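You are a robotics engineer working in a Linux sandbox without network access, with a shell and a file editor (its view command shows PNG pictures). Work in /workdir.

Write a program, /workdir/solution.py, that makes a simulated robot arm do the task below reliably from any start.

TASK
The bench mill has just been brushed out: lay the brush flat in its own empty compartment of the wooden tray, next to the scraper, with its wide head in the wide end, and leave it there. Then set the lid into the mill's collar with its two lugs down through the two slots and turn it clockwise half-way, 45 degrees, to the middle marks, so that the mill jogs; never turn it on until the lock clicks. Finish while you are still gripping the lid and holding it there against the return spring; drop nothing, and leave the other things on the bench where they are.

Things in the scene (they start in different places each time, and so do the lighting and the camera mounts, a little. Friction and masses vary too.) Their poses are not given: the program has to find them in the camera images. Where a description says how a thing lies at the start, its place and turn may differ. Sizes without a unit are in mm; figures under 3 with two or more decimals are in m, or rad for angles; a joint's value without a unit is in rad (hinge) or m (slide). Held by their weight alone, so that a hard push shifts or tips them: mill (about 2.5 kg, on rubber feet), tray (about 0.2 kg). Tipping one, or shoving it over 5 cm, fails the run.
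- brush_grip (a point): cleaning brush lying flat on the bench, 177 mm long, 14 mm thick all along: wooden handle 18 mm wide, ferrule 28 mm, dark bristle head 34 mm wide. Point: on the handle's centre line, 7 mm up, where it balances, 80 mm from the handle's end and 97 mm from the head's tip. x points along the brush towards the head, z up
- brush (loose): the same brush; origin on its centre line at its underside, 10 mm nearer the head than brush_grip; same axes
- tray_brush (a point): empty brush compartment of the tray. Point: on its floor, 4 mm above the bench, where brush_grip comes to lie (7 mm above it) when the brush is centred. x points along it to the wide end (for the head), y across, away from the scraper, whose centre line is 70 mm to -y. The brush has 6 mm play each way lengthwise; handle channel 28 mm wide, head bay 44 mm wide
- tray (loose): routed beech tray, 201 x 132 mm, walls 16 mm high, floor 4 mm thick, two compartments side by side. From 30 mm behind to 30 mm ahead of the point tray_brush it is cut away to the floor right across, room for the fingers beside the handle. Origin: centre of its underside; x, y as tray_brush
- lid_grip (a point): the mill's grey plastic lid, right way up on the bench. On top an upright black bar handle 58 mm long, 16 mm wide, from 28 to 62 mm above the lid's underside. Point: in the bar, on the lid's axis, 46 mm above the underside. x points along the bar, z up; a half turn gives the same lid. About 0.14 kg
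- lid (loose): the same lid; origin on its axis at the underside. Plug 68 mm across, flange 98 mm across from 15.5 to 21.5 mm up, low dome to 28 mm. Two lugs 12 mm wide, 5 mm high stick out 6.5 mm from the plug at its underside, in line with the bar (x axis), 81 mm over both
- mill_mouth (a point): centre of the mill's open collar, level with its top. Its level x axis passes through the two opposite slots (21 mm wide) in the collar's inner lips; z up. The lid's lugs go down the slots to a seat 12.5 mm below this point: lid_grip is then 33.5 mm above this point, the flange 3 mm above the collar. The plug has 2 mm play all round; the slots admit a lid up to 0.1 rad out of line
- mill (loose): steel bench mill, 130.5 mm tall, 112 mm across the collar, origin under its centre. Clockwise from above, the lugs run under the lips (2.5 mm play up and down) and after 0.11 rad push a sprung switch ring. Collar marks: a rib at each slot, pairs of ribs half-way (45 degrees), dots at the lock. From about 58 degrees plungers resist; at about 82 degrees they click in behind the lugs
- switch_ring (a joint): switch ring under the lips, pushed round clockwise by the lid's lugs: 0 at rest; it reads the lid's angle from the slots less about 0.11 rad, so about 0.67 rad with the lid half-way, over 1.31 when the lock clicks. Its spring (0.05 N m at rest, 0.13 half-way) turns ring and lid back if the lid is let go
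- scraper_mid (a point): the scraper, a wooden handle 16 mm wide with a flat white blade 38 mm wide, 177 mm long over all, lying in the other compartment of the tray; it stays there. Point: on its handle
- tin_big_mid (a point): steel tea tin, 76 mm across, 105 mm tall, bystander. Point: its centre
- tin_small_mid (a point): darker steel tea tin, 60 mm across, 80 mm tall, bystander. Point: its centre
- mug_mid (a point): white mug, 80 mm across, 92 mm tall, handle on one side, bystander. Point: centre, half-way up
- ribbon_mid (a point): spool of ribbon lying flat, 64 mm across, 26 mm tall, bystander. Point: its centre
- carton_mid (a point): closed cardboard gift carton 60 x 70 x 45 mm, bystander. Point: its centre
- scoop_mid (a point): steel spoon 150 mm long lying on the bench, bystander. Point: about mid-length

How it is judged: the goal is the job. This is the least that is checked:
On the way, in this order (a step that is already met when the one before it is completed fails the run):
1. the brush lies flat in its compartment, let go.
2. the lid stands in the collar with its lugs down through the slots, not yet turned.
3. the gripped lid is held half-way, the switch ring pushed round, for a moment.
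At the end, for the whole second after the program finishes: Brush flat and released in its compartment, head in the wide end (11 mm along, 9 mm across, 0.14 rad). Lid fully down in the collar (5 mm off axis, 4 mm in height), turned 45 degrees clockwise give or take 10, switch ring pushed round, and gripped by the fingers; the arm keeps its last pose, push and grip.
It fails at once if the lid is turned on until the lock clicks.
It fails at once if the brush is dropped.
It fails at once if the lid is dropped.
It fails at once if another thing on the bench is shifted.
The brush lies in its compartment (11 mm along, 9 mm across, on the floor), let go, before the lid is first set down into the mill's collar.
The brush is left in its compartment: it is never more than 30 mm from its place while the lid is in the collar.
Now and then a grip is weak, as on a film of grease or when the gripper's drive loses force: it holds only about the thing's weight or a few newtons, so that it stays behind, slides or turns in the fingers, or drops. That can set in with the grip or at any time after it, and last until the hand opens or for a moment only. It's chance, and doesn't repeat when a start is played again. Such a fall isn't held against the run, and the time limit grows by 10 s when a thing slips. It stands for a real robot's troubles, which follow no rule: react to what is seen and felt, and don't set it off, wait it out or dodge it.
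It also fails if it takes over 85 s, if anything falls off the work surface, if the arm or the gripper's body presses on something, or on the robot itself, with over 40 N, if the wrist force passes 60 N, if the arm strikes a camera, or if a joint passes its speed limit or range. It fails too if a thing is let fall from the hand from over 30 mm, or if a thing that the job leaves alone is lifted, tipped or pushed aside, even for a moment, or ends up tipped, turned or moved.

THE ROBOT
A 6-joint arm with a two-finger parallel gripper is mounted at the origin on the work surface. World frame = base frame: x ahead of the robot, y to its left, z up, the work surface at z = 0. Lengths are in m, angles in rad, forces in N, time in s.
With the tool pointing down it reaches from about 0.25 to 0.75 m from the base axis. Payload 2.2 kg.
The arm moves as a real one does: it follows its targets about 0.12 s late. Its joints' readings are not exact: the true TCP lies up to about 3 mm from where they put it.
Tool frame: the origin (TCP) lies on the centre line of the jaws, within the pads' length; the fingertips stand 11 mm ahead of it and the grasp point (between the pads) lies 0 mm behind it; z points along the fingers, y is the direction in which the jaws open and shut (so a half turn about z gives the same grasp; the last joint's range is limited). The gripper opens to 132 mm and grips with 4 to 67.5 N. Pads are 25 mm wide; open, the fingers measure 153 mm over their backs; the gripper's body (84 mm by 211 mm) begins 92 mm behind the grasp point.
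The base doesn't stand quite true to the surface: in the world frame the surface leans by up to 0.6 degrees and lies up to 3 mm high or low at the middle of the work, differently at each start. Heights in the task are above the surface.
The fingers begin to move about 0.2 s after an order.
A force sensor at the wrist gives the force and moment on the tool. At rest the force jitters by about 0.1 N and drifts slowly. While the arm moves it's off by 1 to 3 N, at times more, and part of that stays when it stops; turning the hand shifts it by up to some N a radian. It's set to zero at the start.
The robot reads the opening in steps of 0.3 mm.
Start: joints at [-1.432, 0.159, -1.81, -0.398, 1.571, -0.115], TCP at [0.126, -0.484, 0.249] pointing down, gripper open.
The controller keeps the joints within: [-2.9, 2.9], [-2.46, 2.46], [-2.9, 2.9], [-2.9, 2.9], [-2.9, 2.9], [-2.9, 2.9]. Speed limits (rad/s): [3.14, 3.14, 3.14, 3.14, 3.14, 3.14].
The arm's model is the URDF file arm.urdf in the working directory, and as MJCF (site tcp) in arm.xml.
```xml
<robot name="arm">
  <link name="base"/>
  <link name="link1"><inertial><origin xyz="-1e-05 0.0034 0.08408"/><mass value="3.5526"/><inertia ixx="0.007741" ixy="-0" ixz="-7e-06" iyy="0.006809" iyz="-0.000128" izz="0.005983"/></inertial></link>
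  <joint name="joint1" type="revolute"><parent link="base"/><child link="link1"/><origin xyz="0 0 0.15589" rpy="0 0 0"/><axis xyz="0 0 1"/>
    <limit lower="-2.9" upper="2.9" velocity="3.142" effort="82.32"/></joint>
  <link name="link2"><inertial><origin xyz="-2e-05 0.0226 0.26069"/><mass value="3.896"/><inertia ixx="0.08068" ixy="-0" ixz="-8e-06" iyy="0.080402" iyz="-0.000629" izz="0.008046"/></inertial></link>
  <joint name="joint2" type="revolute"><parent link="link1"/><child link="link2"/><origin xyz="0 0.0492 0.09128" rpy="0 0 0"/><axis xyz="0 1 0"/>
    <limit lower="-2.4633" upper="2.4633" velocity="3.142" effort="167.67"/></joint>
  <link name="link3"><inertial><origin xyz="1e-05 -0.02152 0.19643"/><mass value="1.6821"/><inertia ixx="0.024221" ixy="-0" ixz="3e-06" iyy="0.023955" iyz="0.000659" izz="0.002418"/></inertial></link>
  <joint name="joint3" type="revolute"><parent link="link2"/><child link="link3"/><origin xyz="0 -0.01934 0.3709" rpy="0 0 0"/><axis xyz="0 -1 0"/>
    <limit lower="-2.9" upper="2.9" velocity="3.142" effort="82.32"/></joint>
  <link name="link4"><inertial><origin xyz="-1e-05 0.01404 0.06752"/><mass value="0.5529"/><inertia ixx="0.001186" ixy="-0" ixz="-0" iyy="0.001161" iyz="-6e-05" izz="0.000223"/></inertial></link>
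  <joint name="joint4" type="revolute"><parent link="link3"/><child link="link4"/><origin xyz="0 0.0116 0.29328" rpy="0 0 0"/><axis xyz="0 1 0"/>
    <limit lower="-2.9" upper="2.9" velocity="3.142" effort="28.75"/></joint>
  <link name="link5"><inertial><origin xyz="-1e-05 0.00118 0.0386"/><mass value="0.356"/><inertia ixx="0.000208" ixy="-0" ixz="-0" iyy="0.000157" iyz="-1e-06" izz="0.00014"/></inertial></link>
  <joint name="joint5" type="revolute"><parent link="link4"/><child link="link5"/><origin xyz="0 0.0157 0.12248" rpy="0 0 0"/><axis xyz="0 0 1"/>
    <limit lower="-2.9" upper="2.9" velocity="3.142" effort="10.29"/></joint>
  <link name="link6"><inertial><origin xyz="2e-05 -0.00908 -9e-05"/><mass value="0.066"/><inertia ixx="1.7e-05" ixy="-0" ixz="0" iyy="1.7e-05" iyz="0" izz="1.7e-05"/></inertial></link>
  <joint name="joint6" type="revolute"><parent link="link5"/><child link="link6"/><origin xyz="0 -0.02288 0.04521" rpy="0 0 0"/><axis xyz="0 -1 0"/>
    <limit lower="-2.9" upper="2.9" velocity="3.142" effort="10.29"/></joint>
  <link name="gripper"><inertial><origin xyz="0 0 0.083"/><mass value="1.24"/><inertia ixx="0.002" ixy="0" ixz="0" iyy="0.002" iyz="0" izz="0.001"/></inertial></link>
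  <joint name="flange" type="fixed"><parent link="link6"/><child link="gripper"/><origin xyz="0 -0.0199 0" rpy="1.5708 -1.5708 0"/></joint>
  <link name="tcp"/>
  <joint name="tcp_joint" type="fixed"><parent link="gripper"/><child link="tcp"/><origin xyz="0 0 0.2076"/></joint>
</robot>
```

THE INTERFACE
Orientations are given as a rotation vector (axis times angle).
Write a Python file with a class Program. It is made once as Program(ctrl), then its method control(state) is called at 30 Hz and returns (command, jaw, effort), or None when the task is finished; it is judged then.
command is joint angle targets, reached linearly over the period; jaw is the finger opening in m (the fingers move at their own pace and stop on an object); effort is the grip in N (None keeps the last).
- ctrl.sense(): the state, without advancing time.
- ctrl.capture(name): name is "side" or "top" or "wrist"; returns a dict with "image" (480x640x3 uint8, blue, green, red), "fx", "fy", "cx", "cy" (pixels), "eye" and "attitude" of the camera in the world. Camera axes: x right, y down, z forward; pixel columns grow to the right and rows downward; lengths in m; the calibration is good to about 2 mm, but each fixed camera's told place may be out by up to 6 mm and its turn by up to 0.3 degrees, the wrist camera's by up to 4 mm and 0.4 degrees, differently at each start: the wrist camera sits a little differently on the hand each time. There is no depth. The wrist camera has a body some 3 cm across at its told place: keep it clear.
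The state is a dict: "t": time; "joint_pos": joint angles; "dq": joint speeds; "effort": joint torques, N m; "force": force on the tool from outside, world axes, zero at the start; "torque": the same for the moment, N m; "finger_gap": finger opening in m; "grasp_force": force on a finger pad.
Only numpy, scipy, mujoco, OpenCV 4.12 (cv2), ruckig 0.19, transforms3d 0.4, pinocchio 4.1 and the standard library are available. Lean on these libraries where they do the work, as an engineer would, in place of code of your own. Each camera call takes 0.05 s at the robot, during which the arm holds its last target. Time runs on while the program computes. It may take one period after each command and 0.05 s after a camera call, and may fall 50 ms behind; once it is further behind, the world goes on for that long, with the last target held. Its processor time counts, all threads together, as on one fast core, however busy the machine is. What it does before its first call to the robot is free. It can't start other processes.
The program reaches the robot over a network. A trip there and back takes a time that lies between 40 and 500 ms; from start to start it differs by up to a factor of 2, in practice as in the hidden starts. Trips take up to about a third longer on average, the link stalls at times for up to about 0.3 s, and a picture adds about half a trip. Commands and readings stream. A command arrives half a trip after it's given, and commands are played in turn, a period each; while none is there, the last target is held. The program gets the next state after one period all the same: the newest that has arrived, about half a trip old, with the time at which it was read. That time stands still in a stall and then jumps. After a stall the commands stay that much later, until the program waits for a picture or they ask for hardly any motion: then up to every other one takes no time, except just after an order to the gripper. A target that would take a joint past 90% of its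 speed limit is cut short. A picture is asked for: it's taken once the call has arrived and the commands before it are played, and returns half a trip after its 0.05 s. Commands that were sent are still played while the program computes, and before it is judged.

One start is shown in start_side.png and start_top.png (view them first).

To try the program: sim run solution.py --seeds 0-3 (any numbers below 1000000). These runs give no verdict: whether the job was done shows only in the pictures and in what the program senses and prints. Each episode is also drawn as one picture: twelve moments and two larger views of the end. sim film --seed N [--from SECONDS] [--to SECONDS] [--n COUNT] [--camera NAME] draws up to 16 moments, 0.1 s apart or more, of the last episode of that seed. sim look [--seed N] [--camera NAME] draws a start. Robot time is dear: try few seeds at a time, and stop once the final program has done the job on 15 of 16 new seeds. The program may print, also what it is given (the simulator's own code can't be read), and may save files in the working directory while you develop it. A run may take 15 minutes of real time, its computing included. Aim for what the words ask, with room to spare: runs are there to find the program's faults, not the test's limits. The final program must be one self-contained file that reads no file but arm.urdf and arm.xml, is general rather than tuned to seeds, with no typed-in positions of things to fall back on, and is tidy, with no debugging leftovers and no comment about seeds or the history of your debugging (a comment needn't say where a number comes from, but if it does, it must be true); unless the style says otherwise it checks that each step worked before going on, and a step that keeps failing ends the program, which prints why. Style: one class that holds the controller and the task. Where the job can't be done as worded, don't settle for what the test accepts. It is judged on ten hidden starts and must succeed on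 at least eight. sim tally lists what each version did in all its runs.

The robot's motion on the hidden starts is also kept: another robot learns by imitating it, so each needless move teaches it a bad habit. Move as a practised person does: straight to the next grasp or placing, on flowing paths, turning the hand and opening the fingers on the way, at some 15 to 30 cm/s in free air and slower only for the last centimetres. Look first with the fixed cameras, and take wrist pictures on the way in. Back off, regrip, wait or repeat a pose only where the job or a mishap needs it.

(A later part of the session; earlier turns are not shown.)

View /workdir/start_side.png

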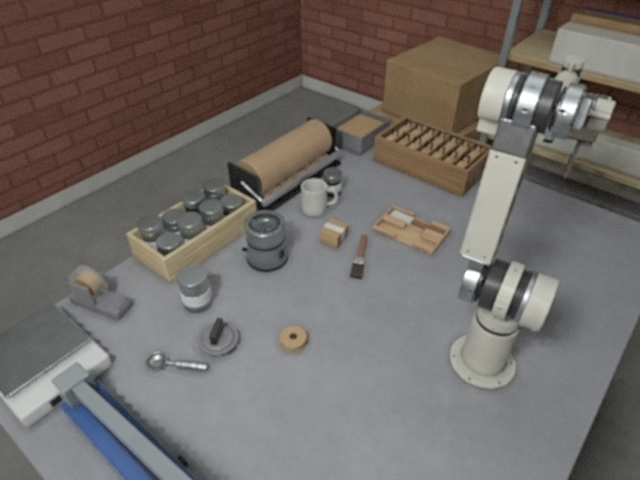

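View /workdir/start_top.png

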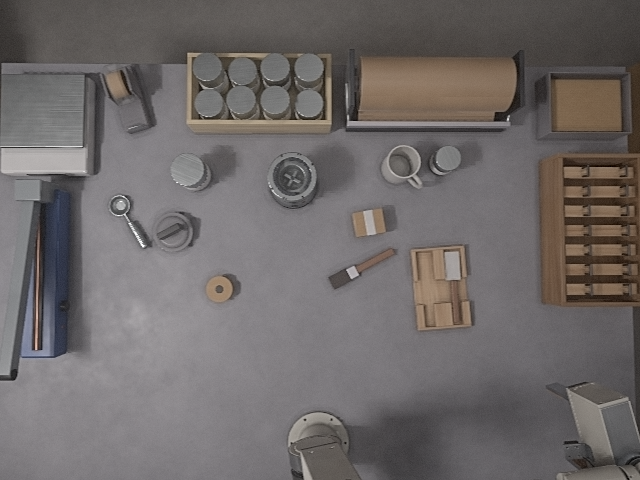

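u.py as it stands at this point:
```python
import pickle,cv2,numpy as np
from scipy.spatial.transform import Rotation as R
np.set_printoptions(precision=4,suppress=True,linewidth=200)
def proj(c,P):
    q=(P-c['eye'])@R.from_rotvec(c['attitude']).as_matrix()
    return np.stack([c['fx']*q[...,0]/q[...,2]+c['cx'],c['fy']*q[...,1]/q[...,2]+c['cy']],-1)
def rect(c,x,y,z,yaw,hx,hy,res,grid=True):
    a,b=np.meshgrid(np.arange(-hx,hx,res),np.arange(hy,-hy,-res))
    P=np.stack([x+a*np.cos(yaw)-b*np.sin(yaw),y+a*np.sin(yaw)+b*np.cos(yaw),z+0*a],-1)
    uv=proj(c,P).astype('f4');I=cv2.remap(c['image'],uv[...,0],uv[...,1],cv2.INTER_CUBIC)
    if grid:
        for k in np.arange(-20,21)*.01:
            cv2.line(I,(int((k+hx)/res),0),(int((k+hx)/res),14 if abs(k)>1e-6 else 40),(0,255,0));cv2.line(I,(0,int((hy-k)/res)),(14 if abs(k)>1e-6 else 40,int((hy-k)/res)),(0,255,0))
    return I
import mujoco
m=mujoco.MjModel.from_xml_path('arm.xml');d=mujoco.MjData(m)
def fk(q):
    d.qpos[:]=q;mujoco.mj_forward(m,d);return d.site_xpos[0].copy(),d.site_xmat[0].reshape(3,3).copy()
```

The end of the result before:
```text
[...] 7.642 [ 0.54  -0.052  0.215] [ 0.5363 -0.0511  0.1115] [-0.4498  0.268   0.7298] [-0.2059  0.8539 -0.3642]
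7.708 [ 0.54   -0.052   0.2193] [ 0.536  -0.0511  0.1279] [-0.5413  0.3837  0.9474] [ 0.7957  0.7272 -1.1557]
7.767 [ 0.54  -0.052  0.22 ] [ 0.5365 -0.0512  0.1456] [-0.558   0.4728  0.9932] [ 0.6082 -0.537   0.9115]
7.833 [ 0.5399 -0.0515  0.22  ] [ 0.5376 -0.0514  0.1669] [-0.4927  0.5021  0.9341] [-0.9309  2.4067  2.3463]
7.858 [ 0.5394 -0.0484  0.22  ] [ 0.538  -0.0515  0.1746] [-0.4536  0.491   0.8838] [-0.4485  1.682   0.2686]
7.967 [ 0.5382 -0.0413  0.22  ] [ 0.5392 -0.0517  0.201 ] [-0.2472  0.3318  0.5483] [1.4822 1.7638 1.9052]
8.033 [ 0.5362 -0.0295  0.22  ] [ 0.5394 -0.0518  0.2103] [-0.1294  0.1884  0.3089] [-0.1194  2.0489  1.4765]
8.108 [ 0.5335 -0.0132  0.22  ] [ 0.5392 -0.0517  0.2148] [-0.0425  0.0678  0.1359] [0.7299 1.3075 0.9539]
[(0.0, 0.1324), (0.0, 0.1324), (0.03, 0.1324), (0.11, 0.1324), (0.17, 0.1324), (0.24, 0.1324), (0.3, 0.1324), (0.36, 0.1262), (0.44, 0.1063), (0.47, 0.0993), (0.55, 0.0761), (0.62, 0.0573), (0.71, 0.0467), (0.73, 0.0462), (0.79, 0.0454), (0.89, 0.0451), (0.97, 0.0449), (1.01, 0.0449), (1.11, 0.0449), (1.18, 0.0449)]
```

```bash
cd /workdir; cat > idn.py <<'E'
from u import *
from scipy.optimize import least_squares
from scipy.signal import lfilter
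segs=[]
for f,cut in (('p1',999),('p2',230)):
    L=pickle.load(open(f'd/{f}.pkl','rb'))['log'][:cut]
    t=np.array([l[0]['t'] for l in L]);Q=np.array([l[0]['joint_pos'] for l in L]);C=np.array([l[1] for l in L]);V=np.array([l[0]['dq'] for l in L]);E=np.array([l[0]['effort'] for l in L])
    br=[0]+[i+1 for i in range(len(t)-1) if t[i+1]-t[i]>.25]+[len(t)]
    for a,b in zip(br,br[1:]):
        if b-a>20: segs.append((t[a:b]-t[a],Q[a:b],C[a:b],V[a:b],E[a:b]))
print([len(s[0]) for s in segs])
G=[]
for s in segs:
    g=[]
    for q in s[1]:
        fk(q);g.append(d.qfrc_bias.copy())
    G.append(np.array(g))
def feats(s,tau,T):
    t,Q,C,V,E=s;tt=np.arange(-1,6,.002);c=np.stack([np.interp(tt,np.arange(len(C))/30,C[:,j]) for j in range(6)],1)
    a=np.exp(-.002/T);c=lfilter([1-a],[1,-a],c-c[0],axis=0)+c[0];v=np.gradient(c,.002,axis=0)
    return [np.stack([np.interp(t-tau,tt,x[:,j]) for j in range(6)],1) for x in (c,v)]
def res(x,pr=False):
    F=[feats(s,x[1+i],x[0]) for i,s in enumerate(segs)]
    c=np.vstack([f[0] for f in F]);v=np.vstack([f[1] for f in F]);Q,V,E=[np.vstack([s[k] for s in segs]) for k in (1,3,4)];g=np.vstack(G);r=[]
    for j in (0,1,2,3,5):
        A=np.c_[E[:,j]-g[:,j],V[:,j],v[:,j]];y=c[:,j]-Q[:,j];w=np.linalg.lstsq(A,y,rcond=None)[0];r.append(y-A@w)
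        if pr: print(j,1/w[0],w[1:],r[-1].std(),np.median(abs(r[-1])), 'fric',np.linalg.lstsq(np.c_[np.tanh(V[:,j]/.01),V[:,j]],E[:,j]-g[:,j],rcond=None)[0])
    return np.concatenate(r)
o=least_squares(res,[.04]+[.25]*len(segs),loss='soft_l1',f_scale=.001,bounds=([.001]+[-1]*len(segs),1));print(o.x);res(o.x,True)
E
python3 idn.py
```

```text
[62, 25, 52, 28, 61, 25, 55, 28, 73, 43, 92]
[0.0863 0.2029 0.2762 0.298  0.3058 0.3151 0.2665 0.3062 0.2889 0.2959 0.3232 0.2979]
0 6335.731613447356 [-0.05    0.0623] 0.0018950947939306315 0.000917918422006105 fric [6.0687 4.6033]
1 6756.102841698745 [-0.0219  0.0321] 0.003017878007028385 0.0015069533014645789 fric [11.3914 14.6018]
2 4176.563731774996 [-0.0171  0.0333] 0.0033609774539983227 0.0017592300051382313 fric [5.822  2.3497]
3 618.7616505169743 [-0.0197  0.0218] 0.00422387567389726 0.002301486653765521 fric [1.5911 0.8364]
5 1773.3850562343948 [0.0062 0.0045] 0.015242093239679613 0.00046267499958134125 fric [0.7277 0.3069]
```

```bash
cd /workdir; cat > vis.py <<'E'
import cv2
import numpy as np
from scipy.spatial.transform import Rotation

cv2.setNumThreads(1)
MM = 1e-3


# ---------------------------------------------------------------- poses (4 x 4)

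def pose(xyz=(0, 0, 0), yaw=0.0, pitch=0.0, roll=0.0):
    T = np.eye(4)
    T[:3, :3] = Rotation.from_euler("ZYX", [yaw, pitch, roll]).as_matrix()
    T[:3, 3] = xyz
    return T


def twist(v):
    """The pose given by a translation and a rotation vector."""
    T = np.eye(4)
    T[:3, :3] = Rotation.from_rotvec(v[3:]).as_matrix()
    T[:3, 3] = v[:3]
    return T


def apply(T, points):
    return points @ T[:3, :3].T + T[:3, 3]


def yaw_of(T):
    return np.arctan2(T[1, 0], T[0, 0])


def wrap(angle, period=2 * np.pi):
    return (angle + period / 2) % period - period / 2


# ---------------------------------------------------------------- shapes
# A shape is a list of (kind, points, tangents). Seen from above, the inside of an edge is on
# its left, and the kind says how it differs from the outside: "warm" (wood-coloured), "dark",
# or in "any" way. Sizes are given in mm.

def lines(kind, *segments, spacing=3.0):
    points, tangents = [], []
    for a, b in np.array(segments, float):
        length = np.linalg.norm(b - a)
        n = max(2, round(length / spacing))
        points.append(a + np.outer((np.arange(n) + 0.5) / n, b - a))
        tangents.append(np.tile((b - a) / length, (n, 1)))
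    return kind, np.vstack(points) * MM, np.vstack(tangents)


def outline(x0, x1, y0, y1, z):
    corners = [(x0, y0, z), (x1, y0, z), (x1, y1, z), (x0, y1, z)]
    return [(corners[i], corners[(i + 1) % 4]) for i in range(4)]


def circle(kind, radius, z):
    a = np.linspace(0, 2 * np.pi, round(2 * radius), endpoint=False)
    return (kind, np.c_[radius * np.cos(a), radius * np.sin(a), z + 0 * a] * MM,
            np.c_[-np.sin(a), np.cos(a), 0 * a])


BRUSH = [lines("warm", *outline(-80, 25, -9, 9, 13)),
         lines("any", *outline(25.5, 47, -14, 14, 14), *outline(47, 97, -17, 17, 14)[:3])]
TRAY = [lines("warm", *outline(-100.5, 100.5, -66, 66, 16)),
        lines("any", *outline(-94.5, -38.5, 21, 49, 16), *outline(21.5, 94.5, 13, 57, 16),
              *outline(-94.5, -38.5, -49, -21, 16), *outline(21.5, 94.5, -57, -13, 16))]
TRAY_COARSE = [TRAY[0], lines("warm", *outline(87, 17, -54, -16, 10))]
LID = [lines("dark", *outline(-29, 29, -8, 8, 62), spacing=1.5), circle("any", 49, 21.5),
       circle("any", 40, 22)]
MILL = [circle("any", 55.5, 130.5), circle("dark", 43.5, 130.5), circle("any", 36, 130.5)]
MUG = [circle("any", 40, 92), circle("dark", 35, 92)]
TIN_BIG = [circle("any", 38, 105)]
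TIN_SMALL = [circle("any", 30, 80)]


# ---------------------------------------------------------------- pictures

def make_view(shot):
    image = cv2.GaussianBlur(shot["image"].astype(np.float32), (0, 0), 0.7) + 12
    total = image.sum(2)
    channels = np.dstack([np.log(total), 4 * (image[..., 2] - image[..., 0]) / total])
    return dict(channels=channels, camera=twist(np.r_[shot["eye"], shot["attitude"]]),
                focal=np.array([shot["fx"], shot["fy"]]), centre=np.array([shot["cx"], shot["cy"]]),
                clear=np.ones(total.shape, np.float32))


def project(view, points):
    local = apply(np.linalg.inv(view["camera"]), points)
    return view["focal"] * local[..., :2] / np.maximum(local[..., 2:], 0.01) + view["centre"]


def sample(image, pixels, border=cv2.BORDER_REPLICATE):
    return cv2.remap(image, pixels.astype(np.float32), None, cv2.INTER_LINEAR, borderMode=border)


def edge_field(view, kind, xs, ys, z):
    """Edge directions on the level plane at height z, as two channels of at most unit length."""
    step = xs[1] - xs[0]
    corners = np.array([[xs[i], ys[j], z] for i in (0, -1) for j in (0, -1)])
    cells = np.float32([[i, j] for i in (0, len(xs) - 1) for j in (0, len(ys) - 1)])
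    warp = cv2.getPerspectiveTransform(cells, project(view, corners).astype(np.float32))
    size, flags = (len(xs), len(ys)), cv2.INTER_LINEAR | cv2.WARP_INVERSE_MAP
    plane = cv2.warpPerspective(view["channels"], warp, size, flags=flags, borderMode=cv2.BORDER_REPLICATE)
    plane = cv2.GaussianBlur(plane, (0, 0), 0.7)
    slope = (cv2.Sobel(plane, -1, 1, 0) + 1j * cv2.Sobel(plane, -1, 0, 1)) / 8
    if kind == "any":
        field = (slope ** 2).sum(2) / ((abs(slope) ** 2).sum(2) + 0.03 ** 2)
    else:
        slope = slope[..., 1] if kind == "warm" else -slope[..., 0]
        field = slope / np.hypot(abs(slope), 0.06)
    field *= cv2.warpPerspective(view["clear"], warp, size, flags=flags)
    return np.dstack([field.real, field.imag]).astype(np.float32)


def search(view, shape, centre, half, step, yaws, allowed=None):
    """Best level pose of a shape within centre +- half, and its score (at most 1)."""
    pad = int(max(np.linalg.norm(p[:, :2], axis=1).max() for _, p, _ in shape) / step) + 2
    xs, ys = (centre[k] + step * np.arange(-round(half[k] / step) - pad, round(half[k] / step) + pad + 1)
              for k in (0, 1))
    fields = [edge_field(view, kind, xs, ys, centre[2] + p[0, 2]) for kind, p, _ in shape]
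    grid = np.dstack(np.meshgrid(xs[pad:-pad], ys[pad:-pad]))
    barred = np.zeros(grid.shape[:2], bool) if allowed is None else ~allowed(grid)
    count = sum(len(p) for _, p, _ in shape)
    best, found = -np.inf, None
    for yaw in yaws:
        score = 0
        for (kind, points, tangents), field in zip(shape, fields):
            at = (points[:, 0] + 1j * points[:, 1]) * np.exp(1j * yaw) / step + pad * (1 + 1j)
            inward = 1j * (tangents[:, 0] + 1j * tangents[:, 1]) * np.exp(1j * yaw)
            inward = inward ** 2 if kind == "any" else inward
            template = np.zeros((2 * pad + 1, 2 * pad + 1, 2), np.float32)
            np.add.at(template, (np.rint(at.imag).astype(int), np.rint(at.real).astype(int)),
                      np.c_[inward.real, inward.imag])
            score = score + cv2.matchTemplate(field, template, cv2.TM_CCORR)
        score[barred] = -count
        cell = np.unravel_index(score.argmax(), score.shape)
        if score[cell] > best:
            best, found = score[cell], pose([*grid[cell], centre[2]], yaw)
    return found, best / count


def refine(view, shape, start, freedom, reaches=(5, 4, 3, 2, 2)):
    """Fit a shape's edges to the picture. freedom is how far each of the six coordinates of
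    the start pose may be out. Returns the pose and the share of visible edge that fits."""
    kinds = np.concatenate([[kind] * len(p) for kind, p, _ in shape])
    points, tangents = (np.vstack([part[k] for part in shape]) for k in (1, 2))
    stiffness = 1 / np.maximum(freedom, 1e-6) ** 2
    x = np.zeros(6)
    for reach in reaches:
        T = start @ twist(x)
        pixels = project(view, apply(T, points))
        along = project(view, apply(T, points + MM * tangents)) - pixels
        inward = np.c_[along[:, 1], -along[:, 0]] / np.linalg.norm(along, axis=1, keepdims=True)
        offsets = np.arange(-reach - 1, reach + 1.01, 0.25)
        probes = pixels[:, None] + offsets[:, None] * inward[:, None]
        profile = sum(sample(view["channels"], probes + s * along[:, None]) for s in (-0.7, 0, 0.7)) / 3
        slope = profile[:, 4:] - profile[:, :-4]
        strength = np.select([kinds[:, None] == "warm", kinds[:, None] == "dark"],
                             [slope[..., 1], -slope[..., 0]], np.linalg.norm(slope, axis=2))
        offsets = offsets[2:-2]
        peak = np.pad((strength[:, 1:-1] >= strength[:, :-2]) & (strength[:, 1:-1] > strength[:, 2:]),
                      ((0, 0), (1, 1)))
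        merit = peak * np.sqrt(np.maximum(strength, 0)) * np.exp(-0.5 * (offsets / reach) ** 2)
        miss = offsets[merit.argmax(1)]
        visible = sample(view["clear"], probes, cv2.BORDER_CONSTANT).min(1) > 0.99
        trust = visible * np.clip(merit.max(1) ** 2 / 0.06, 0, 1)
        J = np.stack([((project(view, apply(start @ twist(x + 1e-4 * e), points)) - pixels) * inward).sum(1)
                      for e in np.eye(6)], 1) / 1e-4
        dx = np.zeros(6)
        for _ in range(5):
            weight = trust / (1 + ((miss - J @ dx) / (0.3 * reach)) ** 2) ** 2
            dx = np.linalg.solve(J.T @ (J * weight[:, None]) + np.diag(stiffness),
                                 J.T @ (weight * miss) - stiffness * x)
        x += dx
    fits = (trust > 0.3) & (abs(miss - J @ dx) < 1.2)
    return start @ twist(x), fits.sum() / max(visible.sum(), 0.3 * len(points))


def slot_yaw(view, mill):
    """Direction of the mill's slots, from the dark marks on its collar, and how well they match."""
    angles = np.radians(np.arange(0, 360, 0.5))
    radii = np.linspace(51.5, 54, 4)[:, None] * MM
    ring = np.dstack([radii * np.cos(angles), radii * np.sin(angles), np.full((4, 720), 0.131)])
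    pixels = project(view, ring + mill[:3, 3])
    light = np.tile(sample(view["channels"], pixels)[..., 0].mean(0), 3)[None]
    light = cv2.GaussianBlur(light, (0, 0), 1.2)
    dark = cv2.morphologyEx(light, cv2.MORPH_BLACKHAT, np.ones((1, 21), np.uint8))[0, 720:1440]
    dark = np.tanh(dark / 0.5) * (sample(view["clear"], pixels, cv2.BORDER_CONSTANT).min(0) > 0.99)
    marks = sum(np.exp(-0.5 * (wrap(angles - np.radians(at), np.pi) / np.radians(width)) ** 2)
                for at, width in ((0, 1.3), (-42.4, 1.0), (-47.6, 1.0), (-90, 1.7)))
    marks, dark = marks - marks.mean(), dark - dark.mean()
    match = np.fft.irfft(np.fft.rfft(dark) * np.fft.rfft(marks).conj())
    match /= np.linalg.norm(dark) * np.linalg.norm(marks) + 1e-9
    return wrap(angles[match.argmax()], np.pi), match.max()
E
cat > ttop.py <<'E'
from vis import *
import pickle,time,sys
c0=pickle.load(open('d/p0.pkl','rb'))['top']
def draw(I,v,shape,T,col,k=1):
    for _,p,_ in shape:
        for u in project(v,apply(T,p)): cv2.circle(I,tuple(((u+.5)*k).astype(int)),0 if k==1 else 1,col,-1)
if __name__=='__main__':
  out=[];res={}
  for s in range(1,61):
    c=dict(c0);c['image']=cv2.imread(f'looks/look_{s}.png');t=time.process_time();v=make_view(c);I=c['image'].copy();r={};line=f'{s}'
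    for n,sh,fine,yaws,step in (('tray',TRAY_COARSE,TRAY_COARSE,np.radians(np.arange(0,360,6)),.005),('brush',BRUSH,BRUSH,np.radians(np.arange(0,360,6)),.004),('mill',MILL,MILL,[0],.002),('lid',LID,LID,np.radians(np.arange(0,180,12)),.003),('mug',MUG,MUG,[0],.002),('big',TIN_BIG,TIN_BIG,[0],.002),('small',TIN_SMALL,TIN_SMALL,[0],.002)):
        def allowed(g):
            a=np.linalg.norm(g,axis=2);ok=(a>.22)&(a<.85)
            for k,T in r.items():
                ok&=np.linalg.norm(g-T[:2,3],axis=2)>(.03 if k=='brush' else .07)
            return ok
        T,sc=search(v,sh,[.45,0,0],[.29,.58],step,yaws,allowed)
        T,f=refine(v,fine,T,[.005,.005,0,0,0,.1],(2,2,1.5))
        if n=='mill':
            y,q=slot_yaw(v,T);T=pose(T[:3,3],y);line+=' [%.0f %.2f]'%(np.degrees(y),q)
        r[n]=T;line+=' %s %.2f %.2f'%(n,sc,f);draw(I,v,sh,T,(0,255,0) if n in('tray','brush','mill','lid') else (0,0,255))
    print(line,'%.2fs'%(time.process_time()-t));out.append(I[90:360,80:560]);res[s]=r
  pickle.dump(res,open('d/tops.pkl','wb'))
  for k in (0,1): cv2.imwrite(f'm{k}.png',np.vstack([np.hstack(out[i:i+4]) for i in range(28*k,28*k+28,4)]))
E
python3 ttop.py
```

View /workdir/m0.png

```text
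1 tray 0.81 0.77 brush 0.81 0.84 [-2 0.58] mill 0.79 0.94 lid 0.58 0.66 mug 0.47 0.43 big 0.67 0.99 small 0.92 1.00 4.04s
2 tray 0.81 0.63 brush 0.74 0.87 [10 0.57] mill 0.78 0.91 lid 0.66 0.65 mug 0.86 0.97 big 0.95 1.00 small 0.89 1.00 3.85s
3 tray 0.84 0.55 brush 0.74 0.92 [29 0.50] mill 0.74 0.80 lid 0.58 0.64 mug 0.51 0.49 big 0.90 0.84 small 0.54 0.57 2.90s
4 tray 0.86 0.66 brush 0.77 0.81 [-3 0.44] mill 0.72 0.77 lid 0.60 0.60 mug 0.55 0.39 big 0.62 0.74 small 0.80 1.00 2.85s
5 tray 0.83 0.83 brush 0.74 0.87 [25 0.50] mill 0.77 0.65 lid 0.61 0.67 mug 0.71 0.99 big 0.66 0.63 small 0.70 0.98 3.13s
6 tray 0.81 0.75 brush 0.77 0.94 [18 0.53] mill 0.78 0.98 lid 0.56 0.64 mug 0.51 0.45 big 0.77 1.00 small 0.85 1.00 3.38s
7 tray 0.81 0.77 brush 0.77 0.96 [-3 0.55] mill 0.76 0.74 lid 0.55 0.55 mug 0.48 0.53 big 0.77 0.87 small 0.68 1.00 3.13s
8 tray 0.80 0.61 brush 0.78 0.86 [18 0.57] mill 0.66 0.89 lid 0.56 0.62 mug 0.46 0.41 big 0.63 0.78 small 0.95 0.85 2.97s
9 tray 0.85 0.69 brush 0.77 0.91 [3 0.55] mill 0.78 0.86 lid 0.60 0.65 mug 0.54 0.51 big 0.94 1.00 small 0.88 0.98 3.79s
10 tray 0.84 0.73 brush 0.74 0.97 [30 0.57] mill 0.67 0.77 lid 0.57 0.54 mug 0.71 0.99 big 0.62 0.57 small 0.66 1.00 3.80s
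11 tray 0.85 0.69 brush 0.75 0.85 [20 0.50] mill 0.72 0.79 lid 0.48 0.63 mug 0.44 0.50 big 0.75 0.95 small 0.73 1.00 3.73s
12 tray 0.81 0.73 brush 0.77 0.87 [-2 0.53] mill 0.81 0.93 lid 0.65 0.62 mug 0.41 0.51 big 0.91 1.00 small 0.91 1.00 3.04s
13 tray 0.84 0.63 brush 0.75 0.90 [-0 0.55] mill 0.72 0.86 lid 0.57 0.72 mug 0.45 0.34 big 0.90 1.00 small 0.66 0.63 2.85s
14 tray 0.79 0.74 brush 0.73 0.87 [2 0.54] mill 0.78 0.91 lid 0.59 0.64 mug 0.48 0.58 big 0.79 1.00 small 0.96 0.97 2.75s
15 tray 0.79 0.56 brush 0.71 0.79 [28 0.50] mill 0.75 0.77 lid 0.57 0.62 mug 0.43 0.51 big 0.91 0.99 small 0.96 1.00 2.75s
16 tray 0.80 0.60 brush 0.77 0.82 [30 0.56] mill 0.78 0.93 lid 0.64 0.61 mug 0.48 0.59 big 0.86 1.00 small 0.90 0.98 2.85s
17 tray 0.81 0.84 brush 0.75 0.91 [-26 0.50] mill 0.67 0.81 lid 0.51 0.59 mug 0.67 1.00 big 0.62 0.47 small 0.52 0.65 3.89s
18 tray 0.85 0.67 brush 0.73 0.84 [-23 0.49] mill 0.75 0.86 lid 0.62 0.60 mug 0.51 0.57 big 0.87 1.00 small 0.90 1.00 3.78s
19 tray 0.84 0.73 brush 0.75 0.75 [11 0.53] mill 0.74 0.69 lid 0.64 0.73 mug 0.45 0.54 big 0.83 0.88 small 0.92 0.95 2.97s
20 tray 0.80 0.77 brush 0.76 0.74 [20 0.55] mill 0.72 0.71 lid 0.51 0.76 mug 0.66 0.97 big 0.76 0.78 small 0.89 1.00 3.19s
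21 tray 0.83 0.80 brush 0.77 0.74 [12 0.55] mill 0.77 0.86 lid 0.54 0.59 mug 0.41 0.51 big 0.90 1.00 small 0.55 0.98 3.25s
22 tray 0.81 0.75 brush 0.73 0.77 [19 0.54] mill 0.80 0.93 lid 0.57 0.63 mug 0.54 1.00 big 0.95 1.00 small 0.90 1.00 3.02s
23 tray 0.83 0.66 brush 0.74 0.99 [-5 0.59] mill 0.82 0.96 lid 0.63 0.63 mug 0.51 0.53 big 0.73 0.75 small 0.97 0.87 3.08s
24 tray 0.82 0.77 brush 0.74 0.72 [9 0.53] mill 0.79 0.78 lid 0.65 0.66 mug 0.70 0.95 big 0.92 1.00 small 0.91 1.00 2.73s
25 tray 0.80 0.64 brush 0.71 0.81 [8 0.57] mill 0.76 0.72 lid 0.56 0.59 mug 0.38 0.43 big 0.85 0.75 small 0.95 1.00 2.66s
26 tray 0.81 0.73 brush 0.77 0.84 [-12 0.56] mill 0.73 0.91 lid 0.57 0.55 mug 0.47 0.34 big 0.72 0.80 small 0.82 1.00 2.80s
27 tray 0.84 0.62 brush 0.73 0.78 [-6 0.55] mill 0.77 0.70 lid 0.49 0.81 mug 0.85 1.00 big 0.83 1.00 small 0.98 1.00 3.01s
28 tray 0.82 0.71 brush 0.77 0.97 [-5 0.58] mill 0.81 0.65 lid 0.59 0.50 mug 0.44 0.78 big 0.88 1.00 small 0.97 1.00 3.63s
29 tray 0.81 0.69 brush 0.76 0.81 [-15 0.53] mill 0.83 0.96 lid 0.59 0.55 mug 0.50 0.46 big 0.95 1.00 small 0.81 0.98 3.59s
30 tray 0.77 0.69 brush 0.74 0.66 [19 0.53] mill 0.82 0.96 lid 0.62 0.65 mug 0.44 0.61 big 0.94 1.00 small 0.96 0.87 3.70s
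31 tray 0.83 0.68 brush 0.79 0.97 [-18 0.49] mill 0.85 0.97 lid 0.58 0.65 mug 0.46 0.53 big 0.83 1.00 small 0.88 1.00 3.58s
32 tray 0.83 0.73 brush 0.78 0.74 [6 0.58] mill 0.78 0.94 lid 0.58 0.59 mug 0.51 0.35 big 0.88 1.00 small 0.59 0.85 3.47s
33 tray 0.81 0.70 brush 0.78 0.76 [17 0.52] mill 0.78 0.91 lid 0.60 0.55 mug 0.46 0.69 big 0.75 1.00 small 0.88 1.00 3.08s
34 tray 0.81 0.55 brush 0.75 0.63 [34 0.49] mill 0.68 0.58 lid 0.55 0.55 mug 0.41 0.48 big 0.77 0.75 small 0.95 1.00 3.56s
35 tray 0.79 0.68 brush 0.73 0.87 [-23 0.55] mill 0.70 0.95 lid 0.58 0.60 mug 0.44 0.51 big 0.65 0.55 small 0.88 1.00 3.34s
36 tray 0.82 0.61 brush 0.78 0.98 [-11 0.58] mill 0.79 0.92 lid 0.60 0.61 mug 0.46 0.54 big 0.81 1.00 small 0.90 1.00 3.06s
37 tray 0.80 0.67 brush 0.77 0.96 [-14 0.54] mill 0.74 0.98 lid 0.59 0.56 mug 0.75 0.96 big 0.67 0.51 small 0.54 0.63 2.75s
38 tray 0.77 0.64 brush 0.72 0.82 [3 0.60] mill 0.72 0.70 lid 0.54 0.53 mug 0.39 0.46 big 0.75 0.76 small 0.96 1.00 2.53s
39 tray 0.80 0.57 brush 0.71 0.75 [0 0.57] mill 0.88 0.99 lid 0.61 0.54 mug 0.44 0.70 big 0.93 1.00 small 0.97 0.98 2.92s
40 tray 0.81 0.65 brush 0.78 0.97 [-8 0.52] mill 0.75 0.95 lid 0.61 0.66 mug 0.71 0.98 big 0.64 0.55 small 0.63 1.00 3.27s
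41 tray 0.81 0.71 brush 0.73 0.96 [30 0.56] mill 0.69 0.80 lid 0.54 0.53 mug 0.51 0.54 big 0.59 0.76 small 0.82 1.00 2.80s
42 tray 0.84 0.80 brush 0.73 0.90 [-11 0.34] mill 0.73 0.67 lid 0.55 0.60 mug 0.39 0.47 big 0.75 0.74 small 0.96 1.00 2.94s
43 tray 0.80 0.71 brush 0.76 0.79 [-27 0.54] mill 0.69 0.92 lid 0.58 0.64 mug 0.47 0.55 big 0.69 0.33 small 0.90 1.00 2.74s
44 tray 0.82 0.57 brush 0.72 0.74 [-26 0.61] mill 0.82 0.94 lid 0.58 0.57 mug 0.49 0.45 big 0.94 1.00 small 0.82 0.87 2.73s
45 tray 0.85 0.63 brush 0.79 0.81 [1 0.56] mill 0.69 0.89 lid 0.60 0.69 mug 0.51 0.41 big 0.60 0.79 small 0.80 0.92 2.75s
46 tray 0.82 0.68 brush 0.80 0.99 [19 0.53] mill 0.69 0.87 lid 0.62 0.58 mug 0.50 0.54 big 0.69 0.57 small 0.94 1.00 2.58s
47 tray 0.82 0.68 brush 0.74 0.70 [-0 0.56] mill 0.85 0.96 lid 0.62 0.75 mug 0.50 0.56 big 0.95 1.00 small 0.91 0.98 2.95s
48 tray 0.81 0.67 brush 0.73 0.92 [-8 0.58] mill 0.79 0.93 lid 0.62 0.56 mug 0.52 0.51 big 0.90 1.00 small 0.90 0.95 3.35s
49 tray 0.81 0.58 brush 0.76 0.91 [32 0.54] mill 0.78 0.76 lid 0.57 0.73 mug 0.44 0.53 big 0.87 0.89 small 0.91 1.00 3.26s
50 tray 0.83 0.76 brush 0.70 0.84 [8 0.52] mill 0.76 0.89 lid 0.52 0.56 mug 0.49 0.53 big 0.94 0.91 small 0.88 1.00 3.26s
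51 tray 0.79 0.61 brush 0.75 0.78 [32 0.61] mill 0.75 0.98 lid 0.56 0.55 mug 0.49 0.55 big 0.67 0.50 small 0.89 0.85 3.16s
52 tray 0.84 0.64 brush 0.74 0.74 [-23 0.53] mill 0.75 0.85 lid 0.64 0.64 mug 0.43 0.47 big 0.88 1.00 small 0.86 1.00 2.94s
53 tray 0.82 0.64 brush 0.75 0.79 [19 0.55] mill 0.77 0.85 lid 0.64 0.63 mug 0.52 0.58 big 0.94 1.00 small 0.95 1.00 2.60s
54 tray 0.77 0.63 brush 0.78 0.98 [-3 0.53] mill 0.73 0.94 lid 0.58 0.71 mug 0.48 0.38 big 0.51 0.87 small 0.84 1.00 2.92s
55 tray 0.84 0.78 brush 0.77 0.91 [28 0.63] mill 0.74 0.86 lid 0.58 0.67 mug 0.47 0.52 big 0.65 0.57 small 0.72 0.98 3.24s
56 tray 0.84 0.78 brush 0.74 0.77 [32 0.54] mill 0.75 0.82 lid 0.50 0.65 mug 0.72 0.99 big 0.75 1.00 small 0.94 0.95 3.20s
57 tray 0.84 0.64 brush 0.78 0.98 [9 0.54] mill 0.74 0.92 lid 0.59 0.63 mug 0.50 0.57 big 0.63 0.53 small 0.60 0.82 2.67s
58 tray 0.78 0.71 brush 0.77 0.91 [5 0.54] mill 0.74 0.95 lid 0.57 0.66 mug 0.46 0.35 big 0.60 0.97 small 0.90 1.00 2.67s
59 tray 0.85 0.54 brush 0.75 0.83 [-22 0.48] mill 0.76 0.88 lid 0.55 0.63 mug 0.49 0.76 big 0.91 0.97 small 0.91 1.00 2.64s
60 tray 0.81 0.68 brush 0.74 0.99 [8 0.54] mill 0.77 0.93 lid 0.55 0.55 mug 0.43 0.52 big 0.84 0.95 small 0.57 0.70 2.63s
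```

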